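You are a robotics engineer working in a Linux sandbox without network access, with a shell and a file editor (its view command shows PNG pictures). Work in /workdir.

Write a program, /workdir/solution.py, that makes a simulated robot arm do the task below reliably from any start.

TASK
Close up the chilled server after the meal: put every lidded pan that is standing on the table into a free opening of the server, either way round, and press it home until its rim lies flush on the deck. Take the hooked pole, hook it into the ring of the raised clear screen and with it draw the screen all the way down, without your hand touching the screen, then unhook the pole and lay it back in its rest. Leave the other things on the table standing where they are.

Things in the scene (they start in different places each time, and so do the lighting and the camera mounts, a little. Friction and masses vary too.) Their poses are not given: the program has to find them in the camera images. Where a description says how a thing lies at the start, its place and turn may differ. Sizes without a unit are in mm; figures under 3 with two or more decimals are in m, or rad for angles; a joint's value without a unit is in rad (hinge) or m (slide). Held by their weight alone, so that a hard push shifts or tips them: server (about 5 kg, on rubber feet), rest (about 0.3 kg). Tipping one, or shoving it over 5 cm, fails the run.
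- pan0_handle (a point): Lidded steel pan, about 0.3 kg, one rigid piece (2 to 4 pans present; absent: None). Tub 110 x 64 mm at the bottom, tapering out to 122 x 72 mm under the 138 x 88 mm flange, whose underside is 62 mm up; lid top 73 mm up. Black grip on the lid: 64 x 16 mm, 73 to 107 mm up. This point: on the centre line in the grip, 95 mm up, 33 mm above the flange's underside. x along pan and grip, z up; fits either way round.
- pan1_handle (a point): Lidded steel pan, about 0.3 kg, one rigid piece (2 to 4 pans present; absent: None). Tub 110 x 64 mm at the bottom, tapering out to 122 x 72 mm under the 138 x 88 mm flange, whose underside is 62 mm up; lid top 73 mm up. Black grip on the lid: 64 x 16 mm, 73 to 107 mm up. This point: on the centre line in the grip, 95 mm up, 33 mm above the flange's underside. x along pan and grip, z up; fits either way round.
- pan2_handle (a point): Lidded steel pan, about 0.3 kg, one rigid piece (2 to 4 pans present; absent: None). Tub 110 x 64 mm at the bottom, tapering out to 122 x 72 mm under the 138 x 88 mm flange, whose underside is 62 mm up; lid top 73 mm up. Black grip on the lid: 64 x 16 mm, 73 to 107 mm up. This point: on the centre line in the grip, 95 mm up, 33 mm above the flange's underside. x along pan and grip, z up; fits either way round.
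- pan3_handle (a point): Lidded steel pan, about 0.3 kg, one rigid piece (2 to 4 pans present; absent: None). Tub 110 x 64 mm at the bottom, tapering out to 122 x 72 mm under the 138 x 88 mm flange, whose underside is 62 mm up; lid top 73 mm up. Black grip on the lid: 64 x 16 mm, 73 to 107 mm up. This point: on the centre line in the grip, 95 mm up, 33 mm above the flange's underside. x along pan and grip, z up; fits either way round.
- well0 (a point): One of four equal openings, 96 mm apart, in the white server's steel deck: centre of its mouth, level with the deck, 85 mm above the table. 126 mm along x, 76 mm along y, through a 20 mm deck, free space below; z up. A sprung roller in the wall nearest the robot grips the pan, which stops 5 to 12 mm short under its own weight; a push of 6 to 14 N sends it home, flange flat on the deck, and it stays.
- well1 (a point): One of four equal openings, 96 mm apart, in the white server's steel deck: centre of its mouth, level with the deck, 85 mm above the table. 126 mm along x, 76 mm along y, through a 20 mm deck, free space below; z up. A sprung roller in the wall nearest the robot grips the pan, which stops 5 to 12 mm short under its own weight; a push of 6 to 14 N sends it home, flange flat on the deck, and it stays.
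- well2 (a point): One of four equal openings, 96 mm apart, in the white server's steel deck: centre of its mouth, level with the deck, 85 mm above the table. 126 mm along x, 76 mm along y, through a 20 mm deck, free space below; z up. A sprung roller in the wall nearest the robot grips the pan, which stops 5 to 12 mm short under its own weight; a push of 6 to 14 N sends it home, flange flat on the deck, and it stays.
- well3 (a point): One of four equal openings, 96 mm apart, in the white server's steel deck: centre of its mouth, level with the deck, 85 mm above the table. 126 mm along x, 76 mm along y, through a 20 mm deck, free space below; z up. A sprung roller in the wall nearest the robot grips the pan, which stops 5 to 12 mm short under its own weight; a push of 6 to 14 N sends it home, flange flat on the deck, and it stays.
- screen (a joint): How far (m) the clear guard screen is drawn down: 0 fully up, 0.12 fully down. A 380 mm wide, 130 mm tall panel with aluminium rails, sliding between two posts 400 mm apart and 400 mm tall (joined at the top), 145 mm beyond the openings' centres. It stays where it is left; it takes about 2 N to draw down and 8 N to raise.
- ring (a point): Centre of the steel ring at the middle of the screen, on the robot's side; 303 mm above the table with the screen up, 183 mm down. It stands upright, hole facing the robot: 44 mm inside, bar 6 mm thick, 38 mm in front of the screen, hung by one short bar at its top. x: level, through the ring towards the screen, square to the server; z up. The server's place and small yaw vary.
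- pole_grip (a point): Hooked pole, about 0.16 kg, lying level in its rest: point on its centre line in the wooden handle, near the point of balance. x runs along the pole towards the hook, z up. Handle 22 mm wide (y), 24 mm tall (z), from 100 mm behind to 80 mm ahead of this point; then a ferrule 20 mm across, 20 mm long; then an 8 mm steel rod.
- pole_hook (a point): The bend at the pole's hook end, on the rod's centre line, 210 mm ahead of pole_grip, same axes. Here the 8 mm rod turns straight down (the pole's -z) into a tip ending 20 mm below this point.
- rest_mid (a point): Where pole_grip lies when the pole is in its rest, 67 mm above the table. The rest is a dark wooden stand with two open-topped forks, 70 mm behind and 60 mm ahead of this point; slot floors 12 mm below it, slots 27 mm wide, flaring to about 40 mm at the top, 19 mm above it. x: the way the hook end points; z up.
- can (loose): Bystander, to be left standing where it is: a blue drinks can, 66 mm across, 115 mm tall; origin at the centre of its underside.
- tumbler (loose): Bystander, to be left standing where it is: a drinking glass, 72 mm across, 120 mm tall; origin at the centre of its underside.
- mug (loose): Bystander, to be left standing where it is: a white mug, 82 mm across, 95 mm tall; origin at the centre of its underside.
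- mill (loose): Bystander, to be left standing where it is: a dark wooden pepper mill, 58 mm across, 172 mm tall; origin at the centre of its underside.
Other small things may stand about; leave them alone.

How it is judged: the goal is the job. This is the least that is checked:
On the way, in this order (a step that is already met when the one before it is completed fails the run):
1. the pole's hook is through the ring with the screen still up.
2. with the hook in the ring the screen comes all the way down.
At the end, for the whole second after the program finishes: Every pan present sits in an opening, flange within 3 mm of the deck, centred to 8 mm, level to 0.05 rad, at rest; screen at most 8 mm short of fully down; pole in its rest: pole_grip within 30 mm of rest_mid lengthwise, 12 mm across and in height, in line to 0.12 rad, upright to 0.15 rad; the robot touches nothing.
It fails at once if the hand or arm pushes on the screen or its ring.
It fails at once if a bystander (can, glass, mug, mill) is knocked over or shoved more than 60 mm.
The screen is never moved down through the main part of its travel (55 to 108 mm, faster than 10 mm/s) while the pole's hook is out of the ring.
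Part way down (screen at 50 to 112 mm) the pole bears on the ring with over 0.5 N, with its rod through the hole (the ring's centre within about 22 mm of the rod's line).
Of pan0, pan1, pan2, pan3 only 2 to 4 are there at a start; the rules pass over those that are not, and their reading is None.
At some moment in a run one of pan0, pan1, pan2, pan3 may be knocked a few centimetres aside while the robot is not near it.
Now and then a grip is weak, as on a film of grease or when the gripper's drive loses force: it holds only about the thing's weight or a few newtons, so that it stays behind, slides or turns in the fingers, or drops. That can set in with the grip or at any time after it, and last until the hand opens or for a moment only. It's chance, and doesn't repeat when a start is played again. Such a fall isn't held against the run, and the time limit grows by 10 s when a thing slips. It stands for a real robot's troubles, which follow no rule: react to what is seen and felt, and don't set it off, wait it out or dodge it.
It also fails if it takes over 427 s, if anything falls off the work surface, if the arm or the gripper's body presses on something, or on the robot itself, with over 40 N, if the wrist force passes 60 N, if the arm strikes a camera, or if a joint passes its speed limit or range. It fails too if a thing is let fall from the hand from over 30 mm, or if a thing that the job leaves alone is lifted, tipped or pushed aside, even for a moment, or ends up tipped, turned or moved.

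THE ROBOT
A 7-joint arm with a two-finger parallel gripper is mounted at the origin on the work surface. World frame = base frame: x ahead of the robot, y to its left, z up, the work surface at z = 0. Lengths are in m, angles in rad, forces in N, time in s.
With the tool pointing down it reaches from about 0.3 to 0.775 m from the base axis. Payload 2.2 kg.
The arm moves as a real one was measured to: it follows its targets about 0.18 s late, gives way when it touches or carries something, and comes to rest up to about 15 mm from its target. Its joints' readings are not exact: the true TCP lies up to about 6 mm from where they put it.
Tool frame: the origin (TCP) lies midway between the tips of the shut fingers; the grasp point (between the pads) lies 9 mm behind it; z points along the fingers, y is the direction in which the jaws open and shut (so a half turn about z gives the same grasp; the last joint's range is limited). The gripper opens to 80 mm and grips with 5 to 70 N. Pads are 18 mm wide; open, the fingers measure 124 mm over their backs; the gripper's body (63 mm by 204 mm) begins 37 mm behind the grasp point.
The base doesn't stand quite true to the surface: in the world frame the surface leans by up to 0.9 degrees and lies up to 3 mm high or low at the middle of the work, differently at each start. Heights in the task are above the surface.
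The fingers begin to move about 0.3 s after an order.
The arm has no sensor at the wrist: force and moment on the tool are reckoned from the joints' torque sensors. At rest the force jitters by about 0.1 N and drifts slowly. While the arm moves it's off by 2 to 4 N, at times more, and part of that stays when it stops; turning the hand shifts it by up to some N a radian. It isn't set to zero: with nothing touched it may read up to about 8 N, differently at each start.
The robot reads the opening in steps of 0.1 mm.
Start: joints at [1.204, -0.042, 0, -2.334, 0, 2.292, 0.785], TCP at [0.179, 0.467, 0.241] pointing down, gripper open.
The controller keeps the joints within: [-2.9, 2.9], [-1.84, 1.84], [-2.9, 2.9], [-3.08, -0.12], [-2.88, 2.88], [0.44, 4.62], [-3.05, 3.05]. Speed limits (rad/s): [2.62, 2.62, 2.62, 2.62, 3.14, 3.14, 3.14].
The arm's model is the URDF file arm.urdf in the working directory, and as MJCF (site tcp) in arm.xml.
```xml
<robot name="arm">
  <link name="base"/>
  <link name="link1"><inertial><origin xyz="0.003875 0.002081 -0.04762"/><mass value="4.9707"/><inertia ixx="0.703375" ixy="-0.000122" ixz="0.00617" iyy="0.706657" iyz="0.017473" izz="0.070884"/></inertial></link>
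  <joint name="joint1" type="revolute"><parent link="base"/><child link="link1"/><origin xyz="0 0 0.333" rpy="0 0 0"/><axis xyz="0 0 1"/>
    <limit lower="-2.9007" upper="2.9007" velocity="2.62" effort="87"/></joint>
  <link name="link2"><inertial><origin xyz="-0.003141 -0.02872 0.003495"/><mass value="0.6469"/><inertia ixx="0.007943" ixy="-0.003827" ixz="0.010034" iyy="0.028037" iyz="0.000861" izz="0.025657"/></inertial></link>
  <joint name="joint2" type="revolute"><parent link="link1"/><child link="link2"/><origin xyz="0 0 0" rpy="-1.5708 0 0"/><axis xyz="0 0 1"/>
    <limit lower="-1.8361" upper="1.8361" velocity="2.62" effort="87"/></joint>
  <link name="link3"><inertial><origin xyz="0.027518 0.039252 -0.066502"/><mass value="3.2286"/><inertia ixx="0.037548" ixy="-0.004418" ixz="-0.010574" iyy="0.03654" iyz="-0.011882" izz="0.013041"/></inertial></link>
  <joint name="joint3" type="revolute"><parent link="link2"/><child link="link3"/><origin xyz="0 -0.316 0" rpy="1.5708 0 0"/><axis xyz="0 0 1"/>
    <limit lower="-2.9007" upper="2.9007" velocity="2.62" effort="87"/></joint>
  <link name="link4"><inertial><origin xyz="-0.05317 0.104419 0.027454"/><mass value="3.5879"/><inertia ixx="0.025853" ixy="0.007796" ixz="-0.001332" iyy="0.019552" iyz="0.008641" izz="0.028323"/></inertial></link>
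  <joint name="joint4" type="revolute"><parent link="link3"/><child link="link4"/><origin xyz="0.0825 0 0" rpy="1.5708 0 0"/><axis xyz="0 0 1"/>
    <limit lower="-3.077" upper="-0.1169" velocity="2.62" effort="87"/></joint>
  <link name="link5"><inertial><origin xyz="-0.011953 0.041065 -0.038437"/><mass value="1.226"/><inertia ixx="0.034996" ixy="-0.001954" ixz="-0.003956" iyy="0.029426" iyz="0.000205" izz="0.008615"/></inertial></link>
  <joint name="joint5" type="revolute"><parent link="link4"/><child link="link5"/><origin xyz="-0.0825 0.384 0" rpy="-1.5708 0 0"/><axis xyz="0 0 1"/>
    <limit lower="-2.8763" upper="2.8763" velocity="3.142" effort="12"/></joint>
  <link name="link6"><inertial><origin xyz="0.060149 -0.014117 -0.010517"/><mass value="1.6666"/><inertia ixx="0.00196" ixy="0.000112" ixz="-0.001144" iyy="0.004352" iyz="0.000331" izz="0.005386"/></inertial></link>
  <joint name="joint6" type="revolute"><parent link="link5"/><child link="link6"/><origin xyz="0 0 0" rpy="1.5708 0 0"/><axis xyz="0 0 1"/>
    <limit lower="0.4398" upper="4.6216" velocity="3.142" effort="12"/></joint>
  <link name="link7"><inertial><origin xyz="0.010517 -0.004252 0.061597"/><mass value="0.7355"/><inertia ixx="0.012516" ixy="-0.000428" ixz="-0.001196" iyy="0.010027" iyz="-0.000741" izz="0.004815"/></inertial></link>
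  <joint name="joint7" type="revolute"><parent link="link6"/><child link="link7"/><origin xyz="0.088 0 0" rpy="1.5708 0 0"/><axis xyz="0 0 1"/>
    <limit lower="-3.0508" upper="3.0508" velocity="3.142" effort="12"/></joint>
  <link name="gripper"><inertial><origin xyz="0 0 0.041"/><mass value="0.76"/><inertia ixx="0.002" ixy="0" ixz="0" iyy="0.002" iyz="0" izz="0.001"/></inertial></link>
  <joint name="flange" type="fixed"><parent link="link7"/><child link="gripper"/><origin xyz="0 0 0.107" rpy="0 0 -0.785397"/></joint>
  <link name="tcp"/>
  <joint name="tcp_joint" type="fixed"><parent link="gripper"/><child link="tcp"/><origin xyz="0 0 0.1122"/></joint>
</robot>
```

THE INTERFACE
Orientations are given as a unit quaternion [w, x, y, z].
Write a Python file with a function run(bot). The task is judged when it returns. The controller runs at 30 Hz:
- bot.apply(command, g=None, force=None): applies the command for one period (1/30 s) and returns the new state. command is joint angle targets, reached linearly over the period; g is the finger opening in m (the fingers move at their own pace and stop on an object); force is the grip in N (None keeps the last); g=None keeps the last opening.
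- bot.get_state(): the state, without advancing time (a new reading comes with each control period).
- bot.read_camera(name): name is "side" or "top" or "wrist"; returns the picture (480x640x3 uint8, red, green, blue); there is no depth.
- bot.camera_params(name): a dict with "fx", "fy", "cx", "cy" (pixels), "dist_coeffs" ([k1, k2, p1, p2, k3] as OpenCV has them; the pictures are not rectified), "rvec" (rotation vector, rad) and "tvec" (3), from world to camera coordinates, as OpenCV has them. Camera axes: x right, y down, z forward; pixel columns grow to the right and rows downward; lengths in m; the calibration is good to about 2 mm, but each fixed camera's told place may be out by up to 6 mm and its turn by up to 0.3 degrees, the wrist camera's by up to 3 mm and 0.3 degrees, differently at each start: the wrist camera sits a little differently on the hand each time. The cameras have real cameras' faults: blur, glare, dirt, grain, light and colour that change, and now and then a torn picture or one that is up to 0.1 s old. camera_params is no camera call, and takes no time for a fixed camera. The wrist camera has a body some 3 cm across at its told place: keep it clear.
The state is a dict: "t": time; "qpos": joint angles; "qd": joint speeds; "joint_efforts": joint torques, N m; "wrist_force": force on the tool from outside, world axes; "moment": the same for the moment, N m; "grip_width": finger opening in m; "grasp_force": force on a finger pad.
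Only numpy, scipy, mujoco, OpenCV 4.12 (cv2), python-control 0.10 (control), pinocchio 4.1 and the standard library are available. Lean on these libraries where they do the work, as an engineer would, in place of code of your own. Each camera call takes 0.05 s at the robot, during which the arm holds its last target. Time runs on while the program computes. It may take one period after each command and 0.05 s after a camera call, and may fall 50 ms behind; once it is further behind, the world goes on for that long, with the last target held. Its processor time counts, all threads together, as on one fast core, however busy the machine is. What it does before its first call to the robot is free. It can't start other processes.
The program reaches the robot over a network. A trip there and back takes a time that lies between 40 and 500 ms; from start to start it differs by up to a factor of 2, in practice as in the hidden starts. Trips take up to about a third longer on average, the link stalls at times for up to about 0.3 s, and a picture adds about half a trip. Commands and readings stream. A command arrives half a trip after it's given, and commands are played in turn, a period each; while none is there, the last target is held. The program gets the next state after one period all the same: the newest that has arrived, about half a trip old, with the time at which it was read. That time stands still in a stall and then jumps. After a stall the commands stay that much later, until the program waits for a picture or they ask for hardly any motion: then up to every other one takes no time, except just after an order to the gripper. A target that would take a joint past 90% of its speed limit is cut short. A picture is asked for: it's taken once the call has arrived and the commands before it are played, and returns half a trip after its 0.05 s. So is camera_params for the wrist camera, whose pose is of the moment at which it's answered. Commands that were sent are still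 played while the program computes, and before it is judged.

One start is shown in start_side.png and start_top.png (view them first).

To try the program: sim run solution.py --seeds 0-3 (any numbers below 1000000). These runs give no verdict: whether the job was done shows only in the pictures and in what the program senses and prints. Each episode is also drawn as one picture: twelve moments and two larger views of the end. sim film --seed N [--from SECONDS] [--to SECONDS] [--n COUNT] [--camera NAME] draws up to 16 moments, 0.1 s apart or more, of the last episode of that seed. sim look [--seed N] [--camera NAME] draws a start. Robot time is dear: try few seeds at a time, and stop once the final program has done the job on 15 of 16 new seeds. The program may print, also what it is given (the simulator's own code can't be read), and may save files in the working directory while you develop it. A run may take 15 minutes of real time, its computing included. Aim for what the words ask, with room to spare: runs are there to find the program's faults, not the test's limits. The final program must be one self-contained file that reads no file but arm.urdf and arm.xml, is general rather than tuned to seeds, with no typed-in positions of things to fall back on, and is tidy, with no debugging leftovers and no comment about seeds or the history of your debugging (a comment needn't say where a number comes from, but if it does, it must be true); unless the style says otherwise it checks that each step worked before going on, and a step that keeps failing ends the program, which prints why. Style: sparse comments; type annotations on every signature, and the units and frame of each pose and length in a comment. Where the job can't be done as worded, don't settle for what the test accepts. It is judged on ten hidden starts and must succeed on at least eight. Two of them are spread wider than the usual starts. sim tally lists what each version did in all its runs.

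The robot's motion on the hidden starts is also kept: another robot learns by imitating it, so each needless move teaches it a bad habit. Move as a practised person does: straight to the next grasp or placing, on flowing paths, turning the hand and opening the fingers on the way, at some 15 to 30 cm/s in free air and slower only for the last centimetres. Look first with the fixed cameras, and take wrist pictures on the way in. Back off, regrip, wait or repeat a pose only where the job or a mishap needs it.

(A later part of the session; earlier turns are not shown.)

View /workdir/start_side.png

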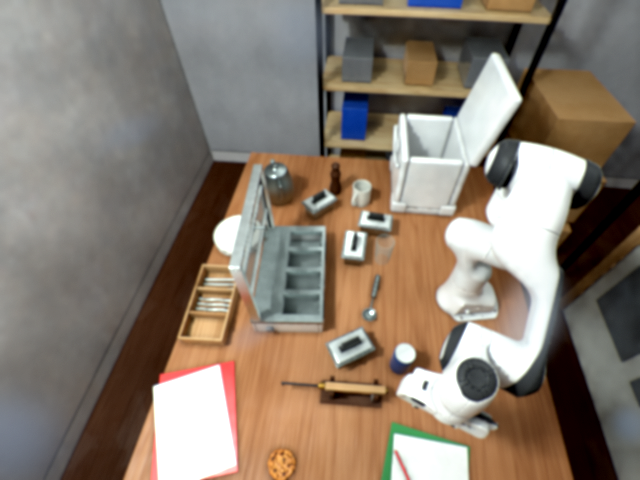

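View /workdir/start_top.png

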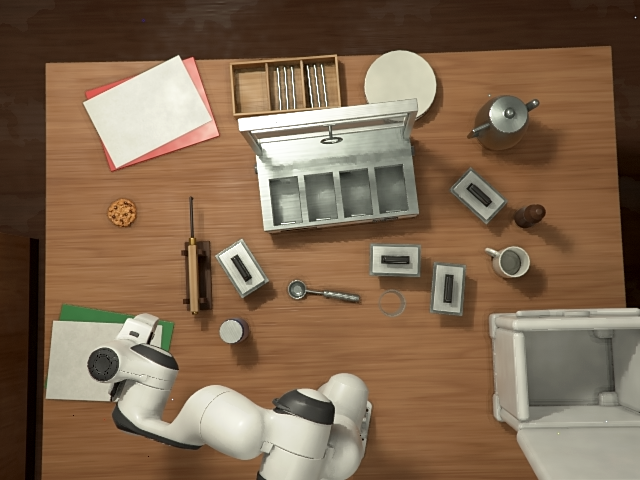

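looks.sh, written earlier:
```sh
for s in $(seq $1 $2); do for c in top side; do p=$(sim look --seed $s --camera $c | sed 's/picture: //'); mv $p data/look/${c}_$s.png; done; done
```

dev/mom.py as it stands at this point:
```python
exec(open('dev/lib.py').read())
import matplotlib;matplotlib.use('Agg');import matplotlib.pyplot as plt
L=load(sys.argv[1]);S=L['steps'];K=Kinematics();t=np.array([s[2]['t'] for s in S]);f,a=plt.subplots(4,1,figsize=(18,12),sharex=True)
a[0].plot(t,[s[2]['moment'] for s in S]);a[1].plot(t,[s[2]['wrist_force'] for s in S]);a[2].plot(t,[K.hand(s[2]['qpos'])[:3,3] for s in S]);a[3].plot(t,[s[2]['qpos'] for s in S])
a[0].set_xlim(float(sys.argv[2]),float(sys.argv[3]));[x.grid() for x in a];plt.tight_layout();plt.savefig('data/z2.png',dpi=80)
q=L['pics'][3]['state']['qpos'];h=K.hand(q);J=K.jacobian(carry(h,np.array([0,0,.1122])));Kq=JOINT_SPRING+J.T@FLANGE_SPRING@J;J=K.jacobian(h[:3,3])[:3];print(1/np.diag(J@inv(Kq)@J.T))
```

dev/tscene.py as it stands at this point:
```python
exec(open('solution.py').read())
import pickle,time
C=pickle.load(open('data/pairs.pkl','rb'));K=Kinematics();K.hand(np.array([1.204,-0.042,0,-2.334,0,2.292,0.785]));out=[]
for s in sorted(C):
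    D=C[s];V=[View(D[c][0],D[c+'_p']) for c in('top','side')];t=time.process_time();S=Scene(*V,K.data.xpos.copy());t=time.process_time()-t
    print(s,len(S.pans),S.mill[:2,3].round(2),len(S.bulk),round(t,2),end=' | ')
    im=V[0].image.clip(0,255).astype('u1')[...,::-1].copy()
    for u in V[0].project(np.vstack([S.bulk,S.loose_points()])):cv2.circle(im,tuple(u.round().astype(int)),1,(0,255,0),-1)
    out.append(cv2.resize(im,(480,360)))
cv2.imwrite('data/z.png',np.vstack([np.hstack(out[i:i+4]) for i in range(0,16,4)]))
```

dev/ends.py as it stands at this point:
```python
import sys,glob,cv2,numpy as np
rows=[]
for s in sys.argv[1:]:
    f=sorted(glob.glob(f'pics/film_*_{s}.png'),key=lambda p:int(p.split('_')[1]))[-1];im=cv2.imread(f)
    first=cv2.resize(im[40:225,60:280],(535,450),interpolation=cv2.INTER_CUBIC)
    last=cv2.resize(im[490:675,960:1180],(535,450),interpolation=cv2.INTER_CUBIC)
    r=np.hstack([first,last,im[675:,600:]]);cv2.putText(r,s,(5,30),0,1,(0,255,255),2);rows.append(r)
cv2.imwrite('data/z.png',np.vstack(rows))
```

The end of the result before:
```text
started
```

```bash
cd /workdir && cat > dev/mill3.py <<'E'
exec(open('dev/lib.py').read())
import os
np.set_printoptions(precision=2)
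def sets():
    C=pickle.load(open('data/pairs.pkl','rb'));out={}
    for s in sorted(C):out[s]=[(C[s][c][0],C[s][c+'_p']) for c in('top','side')]
    for s in (52,54,71,109,215,20,21,22,23,24,25,26,27,28,29,30,31,32,33,34,35,36,37,38,39):
        P=load(s)['pics'];out[s if s>39 else s+1000]=[(p['image'],p['params']) for p in P[:2]]
    if os.path.exists('data/looks.pkl'):out.update(pickle.load(open('data/looks.pkl','rb')))
    return out
RIM=[(z,r,a) for z,r,angs in((0.012,0.028,(90,130,)),(0.04,0.025,(90,)),(0.075,0.022,(90,)),(0.1,0.026,(90,)),(0.15,0.021,(90,55,18))) for b in angs for a in(np.radians(b),-np.radians(b))]
cell=.005
xs,ys=np.meshgrid(np.arange(.15,.79,cell),np.arange(-.64,.64,cell));feet=np.dstack([xs,ys,0*xs]).astype('f4')
def feats(v):
    ray=feet+[0,0,.1]-v.eye;ac=np.cross(ray,[0,0,1]);ac/=norm(ac,axis=-1,keepdims=True);up=np.cross(ac,ray);up/=norm(up,axis=-1,keepdims=True)
    st,al=[],[]
    for z,r,a in RIM:
        n=np.sin(a)*ac+np.cos(a)*up;c=feet+[0,0,z]
        pi,po=v.project(c+(r-.006)*n),v.project(c+(r+.006)*n)
        i,o=np.log(v.sample(pi)+8),np.log(v.sample(po)+8)
        st.append((o-i)[...,:2].mean(-1));d=po-pi;d/=norm(d,axis=-1,keepdims=True)
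        f=cv2.remap(v.directions,((pi+po)/2).astype('f4'),None,1)
        al.append(f[...,0]*(d[...,0]**2-d[...,1]**2)+f[...,1]*2*d[...,0]*d[...,1])
    col=np.array([np.log(v.sample(v.project(feet+[0,0,z]))+8) for z in(.03,.06,.09,.12,.15)])
    return np.array(st,'f2'),np.array(al,'f2'),col.astype('f2')
if __name__=='__main__':
    os.makedirs('/tmp/mf',exist_ok=True)
    for s,p in sets().items():
        if os.path.exists(f'/tmp/mf/{s}.pkl'):continue
        V=[View(*x) for x in p]
        try:S=Scene(*V,Kinematics().links(np.array([1.204,-0.042,0,-2.334,0,2.292,0.785])))
        except Failure as e:print(s,e);continue
        pickle.dump(([feats(v) for v in V],S.taken(feet,.03),S.mill[:2,3],[q[:2,3] for q in S.pans]),open(f'/tmp/mf/{s}.pkl','wb'))
E
time python dev/mill3.py; ls data/look | wc -l; nproc
```

```text
34
4

real	0m34.617s
user	0m34.359s
sys	0m0.615s
```

View /workdir/data/look/side_5.png

```bash
cd /workdir && cat > dev/mill4.py <<'E'
import pickle,glob,numpy as np,cv2,sys
np.set_printoptions(precision=2,suppress=True,linewidth=170)
cell=.005;xs,ys=np.meshgrid(np.arange(.15,.79,cell),np.arange(-.64,.64,cell))
def parts(f,k=.15):
    st,al,col=(a.astype('f4') for a in f)
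    red=col[...,0]-col[...,1];rel=red/np.median(red)
    return np.tanh(st/k).mean(0),al.mean(0),np.clip(rel,0,1).mean(0)
R=[]
for p in sorted(glob.glob('/tmp/mf/*.pkl'),key=lambda p:int(p[8:-4])):
    F,tk,old,pans=pickle.load(open(p,'rb'));R.append((int(p[8:-4]),[np.array(parts(f)) for f in F],tk,old))
def run(wt,ws,rad=3,show=False):
    M=[];ker=cv2.getStructuringElement(cv2.MORPH_ELLIPSE,(2*rad+1,)*2)
    for s,(t,d),tk,old in R:
        S=np.tensordot(wt,t,1)+cv2.dilate(np.tensordot(ws,d,1),ker)-9*tk
        reg=(xs>.44)&(xs<.66)&(ys<-.42)&(ys>-.6);i=np.unravel_index(np.argmax(S-9*~reg),S.shape)
        far=np.hypot(xs-xs[i],ys-ys[i])>.03;j=np.unravel_index(np.argmax(S-9*~far),S.shape);M.append((S[i]-S[j])/(sum(wt)+sum(ws)))
        if show and M[-1]<show:print(s,'%.2f'%M[-1],np.array([xs[i],ys[i]]),old,t[:,i[0],i[1]],d[:,i[0],i[1]],'vs',np.array([xs[j],ys[j]]),t[:,j[0],j[1]],d[:,j[0],j[1]])
    return np.sort(M)
if __name__=='__main__':
    for wt,ws in [((1,0,0),(1,0,0)),((0,1,0),(0,1,0)),((1,1,0),(1,1,0)),((1,1,1),(1,1,0)),((1,1,1),(1,1,1)),((1,2,1),(1,1,0)),((1,2,1),(1,2,1)),((.5,2,1),(1,1,0)),((.5,2,1),(1,1,.5)),((0,2,1),(1,1,0))]:
        M=run(wt,ws);print(wt,ws,M[:8],'%.2f'%np.median(M))
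    run((1,2,1),(1,1,0),show=.12)
E
python dev/mill4.py
```

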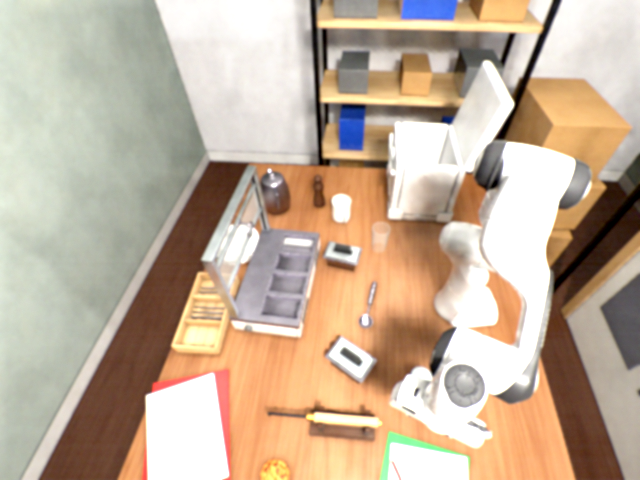

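```text
(1, 0, 0) (1, 0, 0) [-0.32 -0.07  0.03  0.04  0.05  0.06  0.06  0.06] 0.14
(0, 1, 0) (0, 1, 0) [-0.34 -0.1  -0.05 -0.05 -0.04 -0.03 -0.02 -0.01] 0.10
(1, 1, 0) (1, 1, 0) [-0.37 -0.01  0.05  0.08  0.09  0.12  0.12  0.12] 0.21
(1, 1, 1) (1, 1, 0) [-0.3  -0.01  0.04  0.06  0.07  0.09  0.09  0.1 ] 0.17
(1, 1, 1) (1, 1, 1) [-0.24 -0.    0.01  0.02  0.04  0.05  0.06  0.08] 0.14
(1, 2, 1) (1, 1, 0) [-0.34  0.    0.02  0.03  0.03  0.07  0.09  0.09] 0.20
(1, 2, 1) (1, 2, 1) [-0.29  0.    0.01  0.04  0.04  0.06  0.06  0.08] 0.16
(0.5, 2, 1) (1, 1, 0) [-0.29  0.01  0.03  0.03  0.03  0.06  0.07  0.07] 0.18
(0.5, 2, 1) (1, 1, 0.5) [-0.27  0.    0.02  0.02  0.02  0.06  0.06  0.08] 0.16
(0, 2, 1) (1, 1, 0) [-0.19 -0.02  0.03  0.04  0.04  0.05  0.05  0.05] 0.16
2 0.10 [ 0.56 -0.49] [ 0.56 -0.5 ] [0.56 0.51 0.97] [0.83 0.42 1.  ] vs [ 0.28 -0.46] [0.53 0.53 1.  ] [0.47 0.26 1.  ]
3 0.07 [ 0.51 -0.5 ] [ 0.51 -0.5 ] [0.58 0.42 1.  ] [0.92 0.54 0.98] vs [ 0.28 -0.64] [0.53 0.49 1.  ] [0.63 0.26 0.98]
7 0.11 [ 0.55 -0.55] [ 0.54 -0.56] [0.93 0.52 1.  ] [0.63 0.41 1.  ] vs [ 0.28 -0.64] [0.51 0.57 1.  ] [0.6  0.34 1.  ]
17 0.02 [ 0.49 -0.5 ] [ 0.49 -0.5 ] [0.72 0.55 1.  ] [0.33 0.31 0.98] vs [ 0.5  -0.53] [0.78 0.46 1.  ] [0.6 0.3 1. ]
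22 0.09 [ 0.56 -0.46] [ 0.56 -0.47] [0.84 0.5  0.99] [0.79 0.49 0.96] vs [0.49 0.19] [0.49 0.32 1.  ] [0.71 0.53 1.  ]
27 0.03 [ 0.57 -0.46] [ 0.55 -0.45] [0.69 0.36 1.  ] [0.63 0.45 0.98] vs [ 0.28 -0.63] [0.61 0.55 1.  ] [0.4  0.23 1.  ]
71 -0.34 [ 0.56 -0.55] [ 0.59 -0.64] [0.17 0.1  1.  ] [ 0.07 -0.07  0.88] vs [ 0.59 -0.64] [0.96 0.6  1.  ] [0.76 0.44 1.  ]
109 0.10 [ 0.54 -0.49] [ 0.54 -0.49] [0.75 0.57 0.94] [0.65 0.42 1.  ] vs [ 0.27 -0.47] [0.6  0.49 0.98] [0.52 0.28 1.  ]
215 0.00 [ 0.6  -0.48] [0.31 0.1 ] [0.64 0.34 1.  ] [0.34 0.3  1.  ] vs [ 0.42 -0.17] [0.7  0.31 1.  ] [0.25 0.24 0.69]
1022 0.09 [ 0.56 -0.46] [ 0.56 -0.47] [0.82 0.51 0.98] [0.79 0.49 0.96] vs [0.49 0.19] [0.52 0.3  0.99] [0.7  0.53 1.  ]
1027 0.03 [ 0.57 -0.46] [ 0.55 -0.45] [0.69 0.37 1.  ] [0.6  0.43 0.97] vs [ 0.28 -0.62] [0.6  0.54 1.  ] [0.38 0.26 1.  ]
```

```bash
cd /workdir && cat > dev/mill5.py <<'E'
__name__='x';exec(open('dev/mill3.py').read())
D=sets();rows=[]
for s in (215,17,27,2,6,31,7,33):
    r=[]
    for (im,p),sl in zip(D[s],(np.s_[90:330,340:600],np.s_[130:370,190:450])):
        v=View(im,p);l=np.log(cv2.GaussianBlur(v.image,(0,0),.8)+8);m=l@np.float32([1,-2,1]);m-=np.median(m[sl])
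        r+=[v.image[sl].clip(0,255).astype('uint8')[...,::-1],cv2.cvtColor((128+m[sl]*500).clip(0,255).astype('uint8'),8)]
    rows.append(np.hstack(r))
cv2.imwrite('data/z.png',np.hstack([np.vstack(rows[:4]),np.vstack(rows[4:])]))
E
python dev/mill5.py
```

View /workdir/data/z.png

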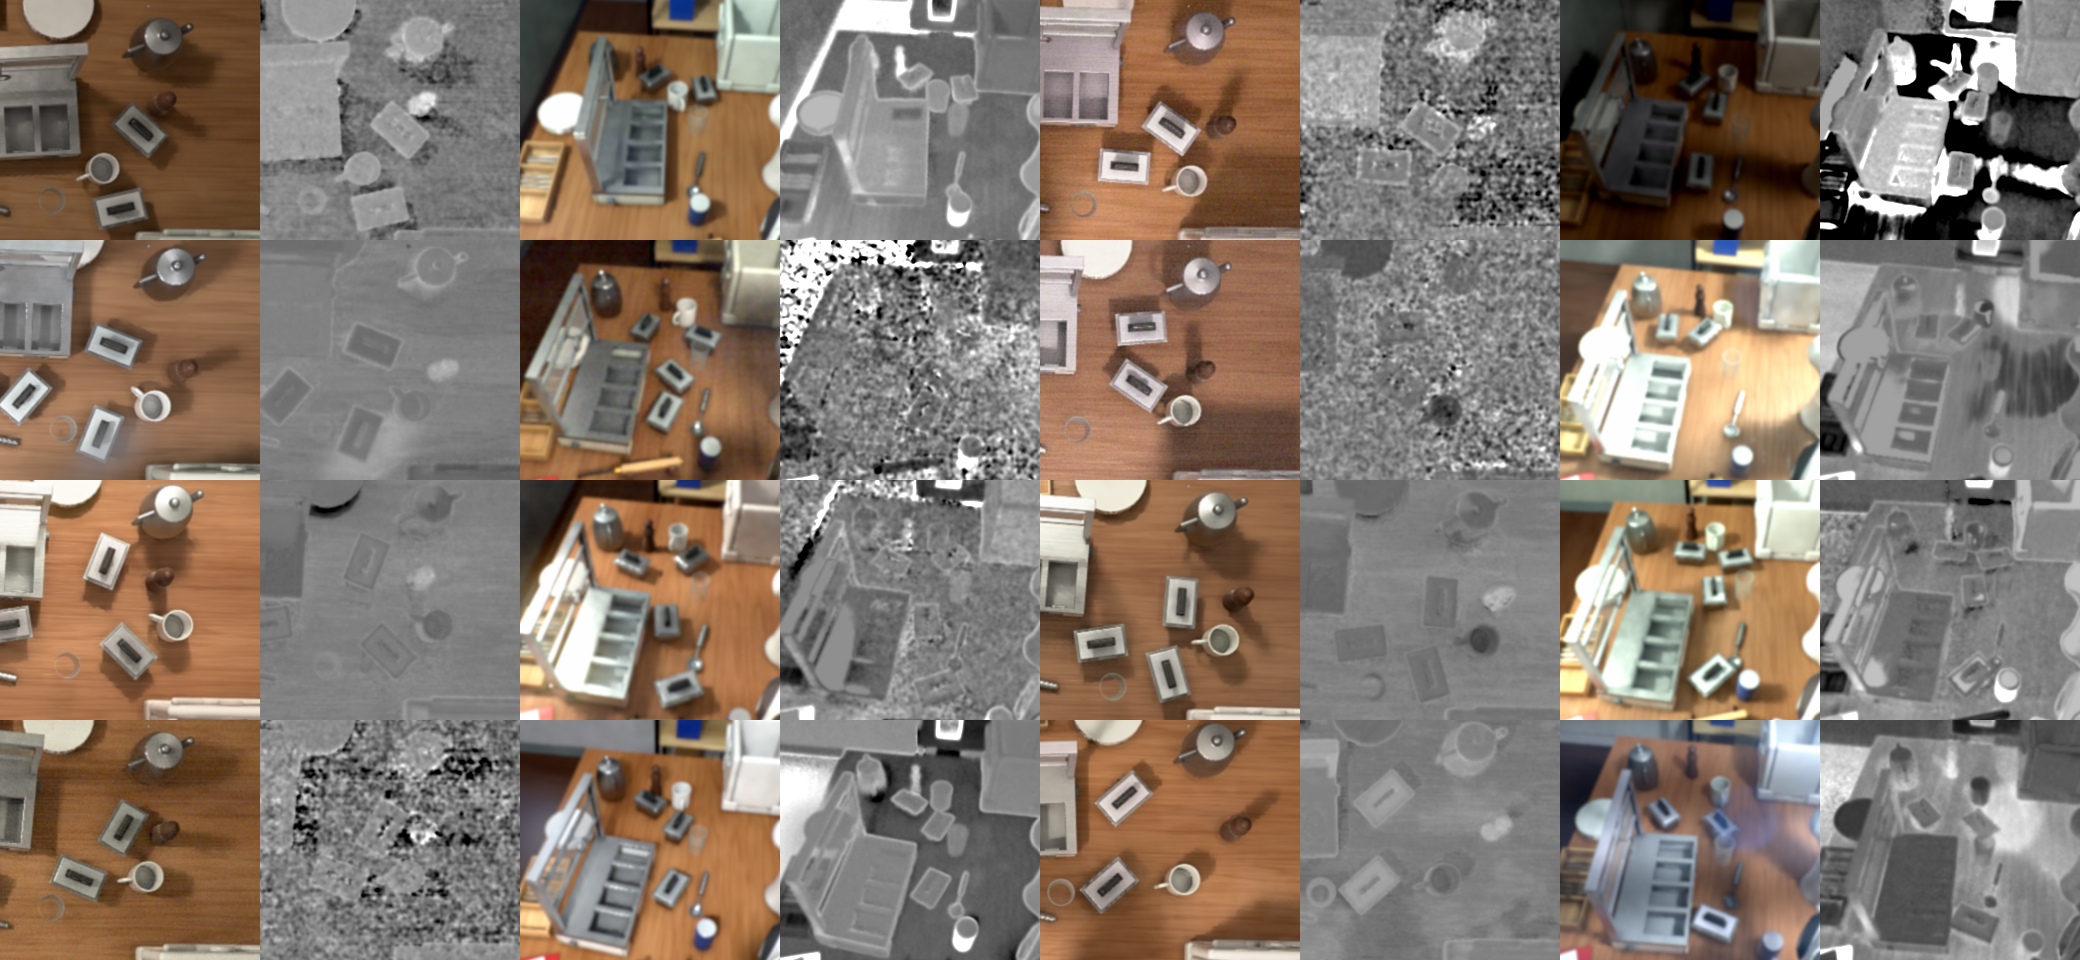

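```bash
cd /workdir && cat > dev/mkcal2.py <<'E'
import cv2,numpy as np,pickle,glob,os
C=pickle.load(open('data/pairs.pkl','rb'))[5];out={}
PT={'top':[(120,205),(105,160),(205,130),(200,70),(505,120),(300,288),(340,292),(490,325),(60,315),(60,60),(600,60),(500,410)],
'side':[(193,345),(225,375),(155,392),(275,452),(388,440),(367,318),(372,290),(392,218),(448,218),(276,205),(200,280),(455,452),(478,318),(215,450)]}
seeds=sorted(int(f[15:-4]) for f in glob.glob('data/look/side_*'))
for c,pts in PT.items():
    p=C[c+'_p'];K=np.array([[p['fx'],0,p['cx']],[0,p['fy'],p['cy']],[0,0,1]])
    def prep(im):
        g=cv2.cvtColor(cv2.undistort(im,K,p['dist_coeffs']),cv2.COLOR_RGB2GRAY);g=cv2.GaussianBlur(g.astype('f4'),(0,0),1)
        m=np.hypot(cv2.Sobel(g,-1,1,0),cv2.Sobel(g,-1,0,1));return m/(cv2.GaussianBlur(m,(0,0),12)+3)
    ref=prep(cv2.imread(f'data/look/{c}_5.png')[...,::-1].copy());R=cv2.Rodrigues(p['rvec'])[0];E=-R.T@p['tvec'];h=24 if c=='top' else 18;w=h+36
    for s in seeds:
        im=cv2.imread(f'data/look/{c}_{s}.png')[...,::-1].copy();g=cv2.copyMakeBorder(prep(im),70,70,70,70,0);b=[]
        for x,y in pts:
            r=cv2.matchTemplate(g[y+70-w:y+70+w,x+70-w:x+70+w],ref[y-h:y+h,x-h:x+h],cv2.TM_CCOEFF_NORMED);l=cv2.minMaxLoc(r)[3];b.append((x+l[0]-36,y+l[1]-36))
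        uv=np.float64(pts);ray=(np.c_[uv,np.ones(len(uv))]@np.linalg.inv(K).T)@R;W=E-ray*E[2]/ray[:,2:];b=np.float64(b)
        A,inl=cv2.estimateAffinePartial2D(uv,b,ransacReprojThreshold=2.5 if c=='top' else 4.5);inl=inl.ravel()>0
        if inl.sum()<6:print('skip',c,s,inl.sum());continue
        ok,rv,tv=cv2.solvePnP(*((W,uv@A[:,:2].T+A[:,2]) if c=='top' else (W[inl],b[inl])),K,None,p['rvec'].copy(),p['tvec'].copy(),True)
        out.setdefault(s if s>=300 else s+2000,[]).append((im,dict(p,rvec=rv.ravel(),tvec=tv.ravel())))
pickle.dump({s:v for s,v in out.items() if len(v)==2},open('data/looks.pkl','wb'));print(len(out))
E
python - <<'E'
import re
s=open('/workdir/dev/mill3.py').read()
s=s.replace("st,al=[],[]","st,al,pu=[],[],[];M=cv2.GaussianBlur(np.log(v.image+8)@np.float32([1,-2,1]),(0,0),1);sm=lambda p:cv2.remap(M,p.astype('f4'),None,1,borderMode=1)")
s=s.replace("        f=cv2.remap(v.dir","        pu.append(sm(v.project(c+(r-.013)*n))-sm(v.project(c+(r+.012)*n)))\n        f=cv2.remap(v.dir")
s=s.replace("col.astype('f2')","np.array(pu,'f2')").replace("np.arange(-.64,.64,cell)","np.arange(-.68,.68,cell)")
open('/workdir/dev/mill3.py','w').write(s)
s=open('/workdir/dev/mill4.py').read()
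s=s.replace("np.arange(-.64,.64,cell)","np.arange(-.68,.68,cell)").replace("    red=col[...,0]-col[...,1];rel=red/np.median(red)\n","").replace("np.clip(rel,0,1).mean(0)","np.tanh(col/.06).mean(0)").replace("(ys>-.6)","(ys>-.66)")
open('/workdir/dev/mill4.py','w').write(s)
E
while pgrep -f looks.sh >/dev/null; do sleep 5; done; python dev/mkcal2.py; rm -rf /tmp/mf; python dev/mill3.py; python dev/mill4.py; df -h /tmp | tail -1
```

```text
skip side 312 5
skip side 354 5
skip side 373 5
skip side 384 4
skip side 406 4
skip side 415 5
skip side 440 4
152
(1, 0, 0) (1, 0, 0) [-0.66 -0.43 -0.21 -0.16 -0.13 -0.11 -0.07 -0.05] 0.14
(0, 1, 0) (0, 1, 0) [-0.45 -0.26 -0.23 -0.19 -0.12 -0.11 -0.11 -0.11] 0.11
(1, 1, 0) (1, 1, 0) [-0.63 -0.37 -0.17 -0.14 -0.13 -0.06 -0.01 -0.  ] 0.19
(1, 1, 1) (1, 1, 0) [-0.46 -0.43 -0.13 -0.11 -0.08 -0.05 -0.04 -0.03] 0.22
(1, 1, 1) (1, 1, 1) [-0.49 -0.36 -0.13 -0.07 -0.06 -0.05 -0.01  0.  ] 0.20
(1, 2, 1) (1, 1, 0) [-0.49 -0.45 -0.12 -0.1  -0.08 -0.04 -0.03 -0.02] 0.23
(1, 2, 1) (1, 2, 1) [-0.5  -0.35 -0.1  -0.05 -0.05 -0.04  0.02  0.02] 0.21
(0.5, 2, 1) (1, 1, 0) [-0.46 -0.43 -0.1  -0.09 -0.08 -0.06 -0.05 -0.  ] 0.23
(0.5, 2, 1) (1, 1, 0.5) [-0.45 -0.4  -0.11 -0.08 -0.06 -0.03 -0.02  0.  ] 0.23
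(0, 2, 1) (1, 1, 0) [-0.42 -0.4  -0.11 -0.09 -0.07 -0.06 -0.03 -0.  ] 0.22
17 0.08 [ 0.49 -0.5 ] [ 0.49 -0.5 ] [0.72 0.55 0.85] [0.33 0.31 0.52] vs [ 0.5  -0.53] [0.78 0.46 0.5 ] [0.6  0.3  0.62]
215 0.00 [ 0.6  -0.48] [0.31 0.1 ] [0.64 0.34 1.  ] [0.34 0.3  0.94] vs [0.32 0.1 ] [0.61 0.65 0.68] [0.4  0.12 0.48]
319 -0.04 [ 0.53 -0.56] [ 0.52 -0.56] [0.84 0.51 0.18] [0.2  0.16 0.28] vs [ 0.27 -0.59] [0.63 0.5  0.47] [0.62 0.26 0.54]
323 0.02 [ 0.54 -0.51] [ 0.55 -0.55] [0.96 0.54 0.56] [0.12 0.17 0.14] vs [ 0.55 -0.54] [0.99 0.72 0.74] [ 0.27  0.29 -0.16]
330 -0.49 [ 0.44 -0.52] [ 0.41 -0.64] [0.13 0.27 0.15] [-0.14 -0.05  0.01] vs [ 0.42 -0.64] [0.99 0.71 0.87] [0.61 0.33 0.96]
340 0.03 [ 0.51 -0.55] [ 0.51 -0.56] [0.68 0.59 0.36] [0.53 0.34 0.08] vs [ 0.27 -0.5 ] [0.62 0.31 0.69] [ 0.73  0.37 -0.4 ]
346 -0.08 [ 0.54 -0.52] [0.32 0.1 ] [0.72 0.41 0.67] [0.42 0.28 0.46] vs [ 0.27 -0.61] [0.68 0.37 0.8 ] [0.9  0.28 0.76]
348 0.03 [ 0.55 -0.49] [0.32 0.1 ] [0.53 0.37 0.54] [0.55 0.36 0.97] vs [ 0.27 -0.65] [0.51 0.44 0.49] [ 0.61  0.18 -0.02]
355 0.10 [ 0.55 -0.53] [ 0.55 -0.54] [0.94 0.62 0.25] [0.16 0.22 0.62] vs [ 0.43 -0.35] [0.82 0.51 0.61] [-0.13 -0.02  0.38]
357 0.07 [ 0.51 -0.53] [0.32 0.1 ] [0.62 0.5  0.07] [0.54 0.44 0.61] vs [ 0.33 -0.62] [0.61 0.43 0.4 ] [0.44 0.   0.42]
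375 -0.02 [ 0.58 -0.54] [ 0.58 -0.54] [ 0.61  0.52 -0.04] [0.86 0.59 0.78] vs [ 0.74 -0.15] [0.84 0.52 0.86] [ 0.16  0.15 -0.01]
376 0.09 [ 0.58 -0.53] [0.32 0.1 ] [0.65 0.31 0.76] [0.45 0.21 0.67] vs [0.49 0.16] [0.36 0.23 0.63] [0.54 0.32 0.34]
391 0.06 [ 0.59 -0.56] [ 0.59 -0.57] [0.58 0.51 0.89] [0.3  0.23 0.8 ] vs [ 0.61 -0.59] [0.72 0.39 0.66] [0.37 0.17 0.6 ]
408 0.09 [ 0.59 -0.5 ] [ 0.59 -0.5 ] [0.51 0.34 0.44] [0.85 0.43 0.33] vs [ 0.28 -0.66] [0.39 0.32 0.58] [ 0.47  0.16 -0.17]
423 0.11 [ 0.57 -0.54] [ 0.56 -0.55] [0.69 0.44 0.15] [0.57 0.54 0.34] vs [ 0.58 -0.31] [0.52 0.31 0.61] [ 0.74  0.08 -0.68]
426 -0.45 [ 0.55 -0.61] [ 0.6  -0.35] [0.19 0.28 0.38] [ 0.14 -0.07 -0.15] vs [ 0.61 -0.34] [0.91 0.71 0.15] [0.58 0.34 0.57]
433 -0.12 [ 0.52 -0.49] [ 0.52 -0.5 ] [0.41 0.4  0.34] [0.69 0.37 0.77] vs [0.33 0.3 ] [0.77 0.39 0.52] [ 0.68  0.2  -0.1 ]
441 0.09 [ 0.58 -0.47] [ 0.57 -0.47] [0.75 0.37 0.68] [0.87 0.38 0.63] vs [ 0.27 -0.61] [0.55 0.54 0.46] [ 0.68  0.21 -0.25]
445 -0.10 [ 0.59 -0.58] [0.24 0.2 ] [0.37 0.34 0.54] [0.29 0.07 0.72] vs [ 0.27 -0.59] [0.61 0.52 0.27] [0.34 0.13 0.16]
448 -0.03 [ 0.56 -0.54] [ 0.56 -0.56] [0.78 0.47 0.09] [0.43 0.36 0.37] vs [ 0.37 -0.32] [0.66 0.45 0.58] [0.46 0.21 0.29]
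1027 0.12 [ 0.57 -0.46] [ 0.55 -0.45] [0.69 0.37 0.58] [0.6  0.43 0.8 ] vs [ 0.28 -0.62] [0.6  0.54 0.06] [0.38 0.26 0.05]
2215 0.03 [ 0.6  -0.49] [0.32 0.1 ] [0.54 0.34 1.  ] [0.55 0.36 0.99] vs [0.32 0.1 ] [0.55 0.58 0.62] [0.57 0.1  0.68]
/dev/vda        252G  5.4G   76G   7% /
```

```bash
cd /workdir && cat > dev/mill6.py <<'E'
import pickle,glob,numpy as np,cv2,sys
from scipy.optimize import minimize
np.set_printoptions(precision=2,suppress=True,linewidth=170)
cell=.005;xs,ys=np.meshgrid(np.arange(.15,.79,cell),np.arange(-.68,.68,cell));ker=cv2.getStructuringElement(cv2.MORPH_ELLIPSE,(7,7))
X=[];ids=[];GT={}
for p in sorted(glob.glob('/tmp/mf/*.pkl'),key=lambda p:int(p[8:-4])):
    s=int(p[8:-4]);F,tk,old,pans=pickle.load(open(p,'rb'))
    P=[np.array([np.tanh(f[0].astype('f4')/.15),f[1],np.tanh(f[2].astype('f4')/.06)],'f4') for f in F]
    t=np.tensordot([1,2,1],P[0].mean(1),1);d=np.tensordot([1,1,.5],P[1].mean(1),1);dd=cv2.dilate(d,ker);S=t+dd-9*tk
    reg=(xs>.44)&(xs<.66)&(ys<-.42)&(ys>-.66)|(s in(330,426))
    i=np.unravel_index(np.argmax(S+t*(s in(323,))-9*~reg),S.shape);GT[s]=(xs[i],ys[i]);idx=[i];S[np.hypot(xs-xs[i],ys-ys[i])<.035]=-9
    for k in range(60):
        j=np.unravel_index(np.argmax(S),S.shape);idx.append(j);S[np.hypot(xs-xs[j],ys-ys[j])<.02]=-9
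    row=[]
    for a,b in idx:
        a0,b0=max(a-3,0),max(b-3,0);w=d[a0:a+4,b0:b+4];u=np.unravel_index(np.argmax(w),w.shape)
        row.append([P[0][:,:,a,b],P[1][:,:,a0+u[0],b0+u[1]]])
    X.append(row);ids.append(s)
pickle.dump((np.array(X),ids,GT),open('/tmp/mx.pkl','wb'))
E
python dev/mill6.py; cat > dev/mill7.py <<'E'
import pickle,numpy as np
from scipy.optimize import minimize
from scipy.special import logsumexp
np.set_printoptions(precision=2,suppress=True,linewidth=170)
X,ids,GT=pickle.load(open('/tmp/mx.pkl','rb'));X=X.reshape(*X.shape[:4],8,2).astype('f8');ids=np.array(ids)
def go(name,Z,lam=.003):
    sh=Z.shape[2:];Z=Z.reshape(*Z.shape[:2],-1)
    def f(w):
        s=Z@w;p=np.exp(s-logsumexp(s,1,keepdims=True));return (logsumexp(s,1)-s[:,0]).mean()+lam*w@w,((p[...,None]*Z).sum(1)-Z[:,0]).mean(0)+2*lam*w
    w=minimize(f,np.ones(Z.shape[2]),jac=True).x;s=Z@w;m=(s[:,0]-s[:,1:].max(1));m/=np.median(m);o=np.argsort(m)[:8]
    print(name,ids[o],m[o]);print(w.reshape(sh))
go('mean',X.mean((-1,-2)),1e-4);go('min',X.min(-1).mean(-1),1e-4);go('both',np.stack([X.mean((-1,-2)),X.min(-1).mean(-1)],2),1e-4);go('perpt',X.mean(-1));go('perptmin',X.min(-1))
E
python dev/mill7.py
```

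```text
mean [346 445 433 319 323 448 215 340] [-0.25 -0.25 -0.22  0.02  0.03  0.19  0.22  0.23]
[[ 6.37 10.17  4.17]
 [ 0.87  9.26  3.34]]
min [445 346 433 340 323 408 319 215] [-0.34 -0.15 -0.11  0.03  0.03  0.11  0.22  0.25]
[[ 2.52  9.62  4.4 ]
 [ 0.46 10.61  1.88]]
both [445 346 433 323 319 215 340 408] [-0.21 -0.15 -0.06  0.07  0.15  0.18  0.19  0.19]
[[[ 4.04  6.53  3.1 ]
  [ 0.56  2.09  2.61]]

 [[ 0.19  4.99  1.87]
  [-0.61  9.61  0.25]]]
perpt [ 445  346  323  376  319  433  441 1027] [0.09 0.14 0.26 0.33 0.34 0.39 0.47 0.49]
[[[-0.23  0.38  0.15  0.74  0.77  0.63  0.75  1.29]
  [ 0.3   0.88  0.28  0.57  0.59  0.42  1.15  1.75]
  [ 0.29  0.28  0.45  0.45  0.4  -0.07  0.43  0.73]]

 [[ 0.32  0.53  0.62  0.77  0.62  0.44  0.33 -0.44]
  [ 0.02  0.12  0.36  0.7   0.63  0.14  0.53  0.99]
  [ 0.17  0.24  0.2   0.26  0.59  0.38 -0.1   0.03]]]
perptmin [ 445  346  323  376 1027  433  408   27] [0.17 0.18 0.24 0.36 0.37 0.38 0.42 0.42]
[[[-0.3   0.06 -0.12  0.67  0.75  0.45  0.52  1.07]
  [ 0.32  0.68  0.34  0.48  0.49  0.44  0.82  1.53]
  [ 0.29  0.21  0.64  0.4   0.44 -0.15  0.39  0.78]]

 [[ 0.16  0.43  0.56  0.74  0.62  0.28  0.1  -0.28]
  [ 0.02  0.09  0.28  0.58  0.53  0.25  0.58  0.95]
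  [ 0.13  0.11  0.21  0.2   0.61  0.33 -0.24  0.09]]]
```

```bash
cd /workdir && cat > dev/mill8.py <<'E'
__name__='x';exec(open('dev/mill3.py').read())
from scipy.spatial import cKDTree
D=sets();B={}
for s,p in D.items():
    V=[View(*x) for x in p];S=Scene(*V,Kinematics().links(np.array([1.204,-0.042,0,-2.334,0,2.292,0.785])))
    B[s]=cKDTree(S.bulk[:,:2]).query(feet[...,:2])[0].astype('f2')
pickle.dump(B,open('/tmp/mb.pkl','wb'))
E
python dev/mill8.py; cat > dev/mill9.py <<'E'
import pickle,glob,numpy as np,cv2,sys
np.set_printoptions(precision=2,suppress=True,linewidth=170)
cell=.005;xs,ys=np.meshgrid(np.arange(.15,.79,cell),np.arange(-.68,.68,cell));ker=cv2.getStructuringElement(cv2.MORPH_ELLIPSE,(7,7))
GT=pickle.load(open('/tmp/mx.pkl','rb'))[2];B=pickle.load(open('/tmp/mb.pkl','rb'))
W={'all':np.ones(8),'nobase':np.r_[0,0,1,1,1,1,1,1],'head':np.r_[0,1,1,1,1,1,1,2],'h2':np.r_[0,0,0,1,1,1,1,2]}
cfg=[(w,c,r,b) for w in W for c,r in(((1,2,1),.8),((1,2.5,1),1),((1,3,1),.7),((1,2,.5),.8)) for b in(0,.035)];M={c:[] for c in cfg};db=[]
for s in GT:
    F,tk,old,pans=pickle.load(open(f'/tmp/mf/{s}.pkl','rb'))
    P=[np.array([np.tanh(f[0].astype('f4')/.15),f[1],np.tanh(f[2].astype('f4')/.06)],'f4') for f in F]
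    Q={k:[np.tensordot(np.repeat(w,2)/w.sum()/2,p,(0,1)) for p in P] for k,w in W.items()};g=np.hypot(xs-GT[s][0],ys-GT[s][1]);db.append((float(B[s].ravel()[g.argmin()]),s))
    for w,c,r,b in cfg:
        t,d=(np.tensordot(np.array(c)/sum(c),q,1) for q in Q[w]);S=(t+r*cv2.dilate(d,ker))/(1+r)-9*tk-.15*(B[s]<b)
        M[w,c,r,b].append(S[g<.013].max()-S[g>.04].max())
ids=np.array(list(GT));print(sorted(db)[:8])
for c,m in M.items():m=np.array(m);o=np.argsort(m)[:7];print(c,ids[o],m[o],'%.2f'%np.median(m))
E
python dev/mill9.py
```

```text
[(0.06781005859375, 426), (0.0728759765625, 429), (0.09588623046875, 333), (0.10748291015625, 215), (0.10833740234375, 2215), (0.1197509765625, 341), (0.1209716796875, 1025), (0.12103271484375, 439)]
('all', (1, 2, 1), 0.8, 0) [346 433 319 445 448 323 340] [-0.09 -0.05 -0.04 -0.03  0.01  0.02  0.04] 0.26
('all', (1, 2, 1), 0.8, 0.035) [445 433 319 323 448 346 215] [-0.03 -0.03  0.    0.02  0.02  0.06  0.06] 0.27
('all', (1, 2.5, 1), 1, 0) [346 319 433 445 323 448 340] [-0.1  -0.04 -0.04 -0.04  0.01  0.03  0.04] 0.25
('all', (1, 2.5, 1), 1, 0.035) [445 433 319 323 448 346 215] [-0.04 -0.03 -0.    0.01  0.05  0.05  0.06] 0.26
('all', (1, 3, 1), 0.7, 0) [346 433 445 319 215 323 448] [-0.07 -0.04 -0.04 -0.03  0.02  0.03  0.03] 0.26
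('all', (1, 3, 1), 0.7, 0.035) [ 433  445  215  319  323  448 2215] [-0.02 -0.01  0.02  0.03  0.03  0.03  0.06] 0.27
('all', (1, 2, 0.5), 0.8, 0) [ 445  346  433  319  323  215 2215] [-0.08 -0.08 -0.05 -0.02 -0.    0.02  0.05] 0.26
('all', (1, 2, 0.5), 0.8, 0.035) [ 445  433  323  215  319 2215  346] [-0.05 -0.04 -0.    0.02  0.04  0.05  0.05] 0.27
('nobase', (1, 2, 1), 0.8, 0) [346 445 448 319 323 433 437] [-0.09 -0.05 -0.    0.    0.01  0.06  0.08] 0.26
('nobase', (1, 2, 1), 0.8, 0.035) [445 448 323 346 319 433 437] [-0.05  0.01  0.01  0.04  0.06  0.08  0.08] 0.28
('nobase', (1, 2.5, 1), 1, 0) [346 445 319 323 448 437 433] [-0.1  -0.06 -0.01 -0.01 -0.01  0.06  0.08] 0.25
('nobase', (1, 2.5, 1), 1, 0.035) [445 323 346 448 319 437 441] [-0.06 -0.01  0.01  0.01  0.04  0.06  0.09] 0.26
('nobase', (1, 3, 1), 0.7, 0) [346 445 448 319 323 433 441] [-0.07 -0.07  0.01  0.03  0.03  0.07  0.1 ] 0.27
('nobase', (1, 3, 1), 0.7, 0.035) [445 448 323 346 319 433 441] [-0.03  0.02  0.03  0.07  0.07  0.08  0.1 ] 0.29
('nobase', (1, 2, 0.5), 0.8, 0) [445 346 323 448 319 433 441] [-0.1  -0.09 -0.01  0.02  0.05  0.08  0.09] 0.26
('nobase', (1, 2, 0.5), 0.8, 0.035) [445 323 346 448 441 376 433] [-0.05 -0.01  0.03  0.03  0.09  0.09  0.1 ] 0.28
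('head', (1, 2, 1), 0.8, 0) [346 319 445 323 448 340 357] [-0.15 -0.02 -0.02  0.    0.05  0.06  0.06] 0.30
('head', (1, 2, 1), 0.8, 0.035) [445 346 323 448 357 319 437] [-0.01  0.    0.    0.06  0.06  0.08  0.1 ] 0.31
('head', (1, 2.5, 1), 1, 0) [346 319 445 323 448 340 437] [-0.15 -0.03 -0.03 -0.01  0.04  0.06  0.08] 0.29
('head', (1, 2.5, 1), 1, 0.035) [445 346 323 448 319 437 357] [-0.03 -0.02 -0.01  0.04  0.06  0.08  0.09] 0.30
('head', (1, 3, 1), 0.7, 0) [346 445 319 323 357 448 433] [-0.11 -0.05  0.02  0.03  0.08  0.08  0.11] 0.30
('head', (1, 3, 1), 0.7, 0.035) [445 346 323 357 448 319 433] [-0.05  0.01  0.03  0.08  0.08  0.11  0.11] 0.31
('head', (1, 2, 0.5), 0.8, 0) [346 445 323 319 433 448 357] [-0.12 -0.07 -0.02  0.02  0.09  0.1   0.11] 0.30
('head', (1, 2, 0.5), 0.8, 0.035) [445 323 346 433 448 357 376] [-0.03 -0.02 -0.01  0.09  0.1   0.11  0.11] 0.30
('h2', (1, 2, 1), 0.8, 0) [346 445 319 437 448 323 340] [-0.15 -0.13  0.    0.01  0.04  0.05  0.05] 0.29
('h2', (1, 2, 1), 0.8, 0.035) [445 346 437 323 448 441 357] [-0.11 -0.04  0.01  0.05  0.06  0.1   0.1 ] 0.30
('h2', (1, 2.5, 1), 1, 0) [346 445 437 319 448 323 340] [-0.17 -0.12 -0.02 -0.    0.02  0.03  0.05] 0.28
('h2', (1, 2.5, 1), 1, 0.035) [445 346 437 448 323 441 340] [-0.1  -0.07 -0.02  0.02  0.03  0.09  0.12] 0.29
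('h2', (1, 3, 1), 0.7, 0) [346 445 319 448 437 323 441] [-0.12 -0.11  0.05  0.07  0.08  0.09  0.1 ] 0.31
('h2', (1, 3, 1), 0.7, 0.035) [445 346 437 323 441 448 376] [-0.1  -0.04  0.08  0.09  0.1   0.11  0.12] 0.32
('h2', (1, 2, 0.5), 0.8, 0) [346 445 323 319 437 448 441] [-0.15 -0.12  0.02  0.03  0.05  0.08  0.09] 0.29
('h2', (1, 2, 0.5), 0.8, 0.035) [445 346 323 437 448 441 376] [-0.1  -0.08  0.02  0.05  0.08  0.09  0.12] 0.31
```

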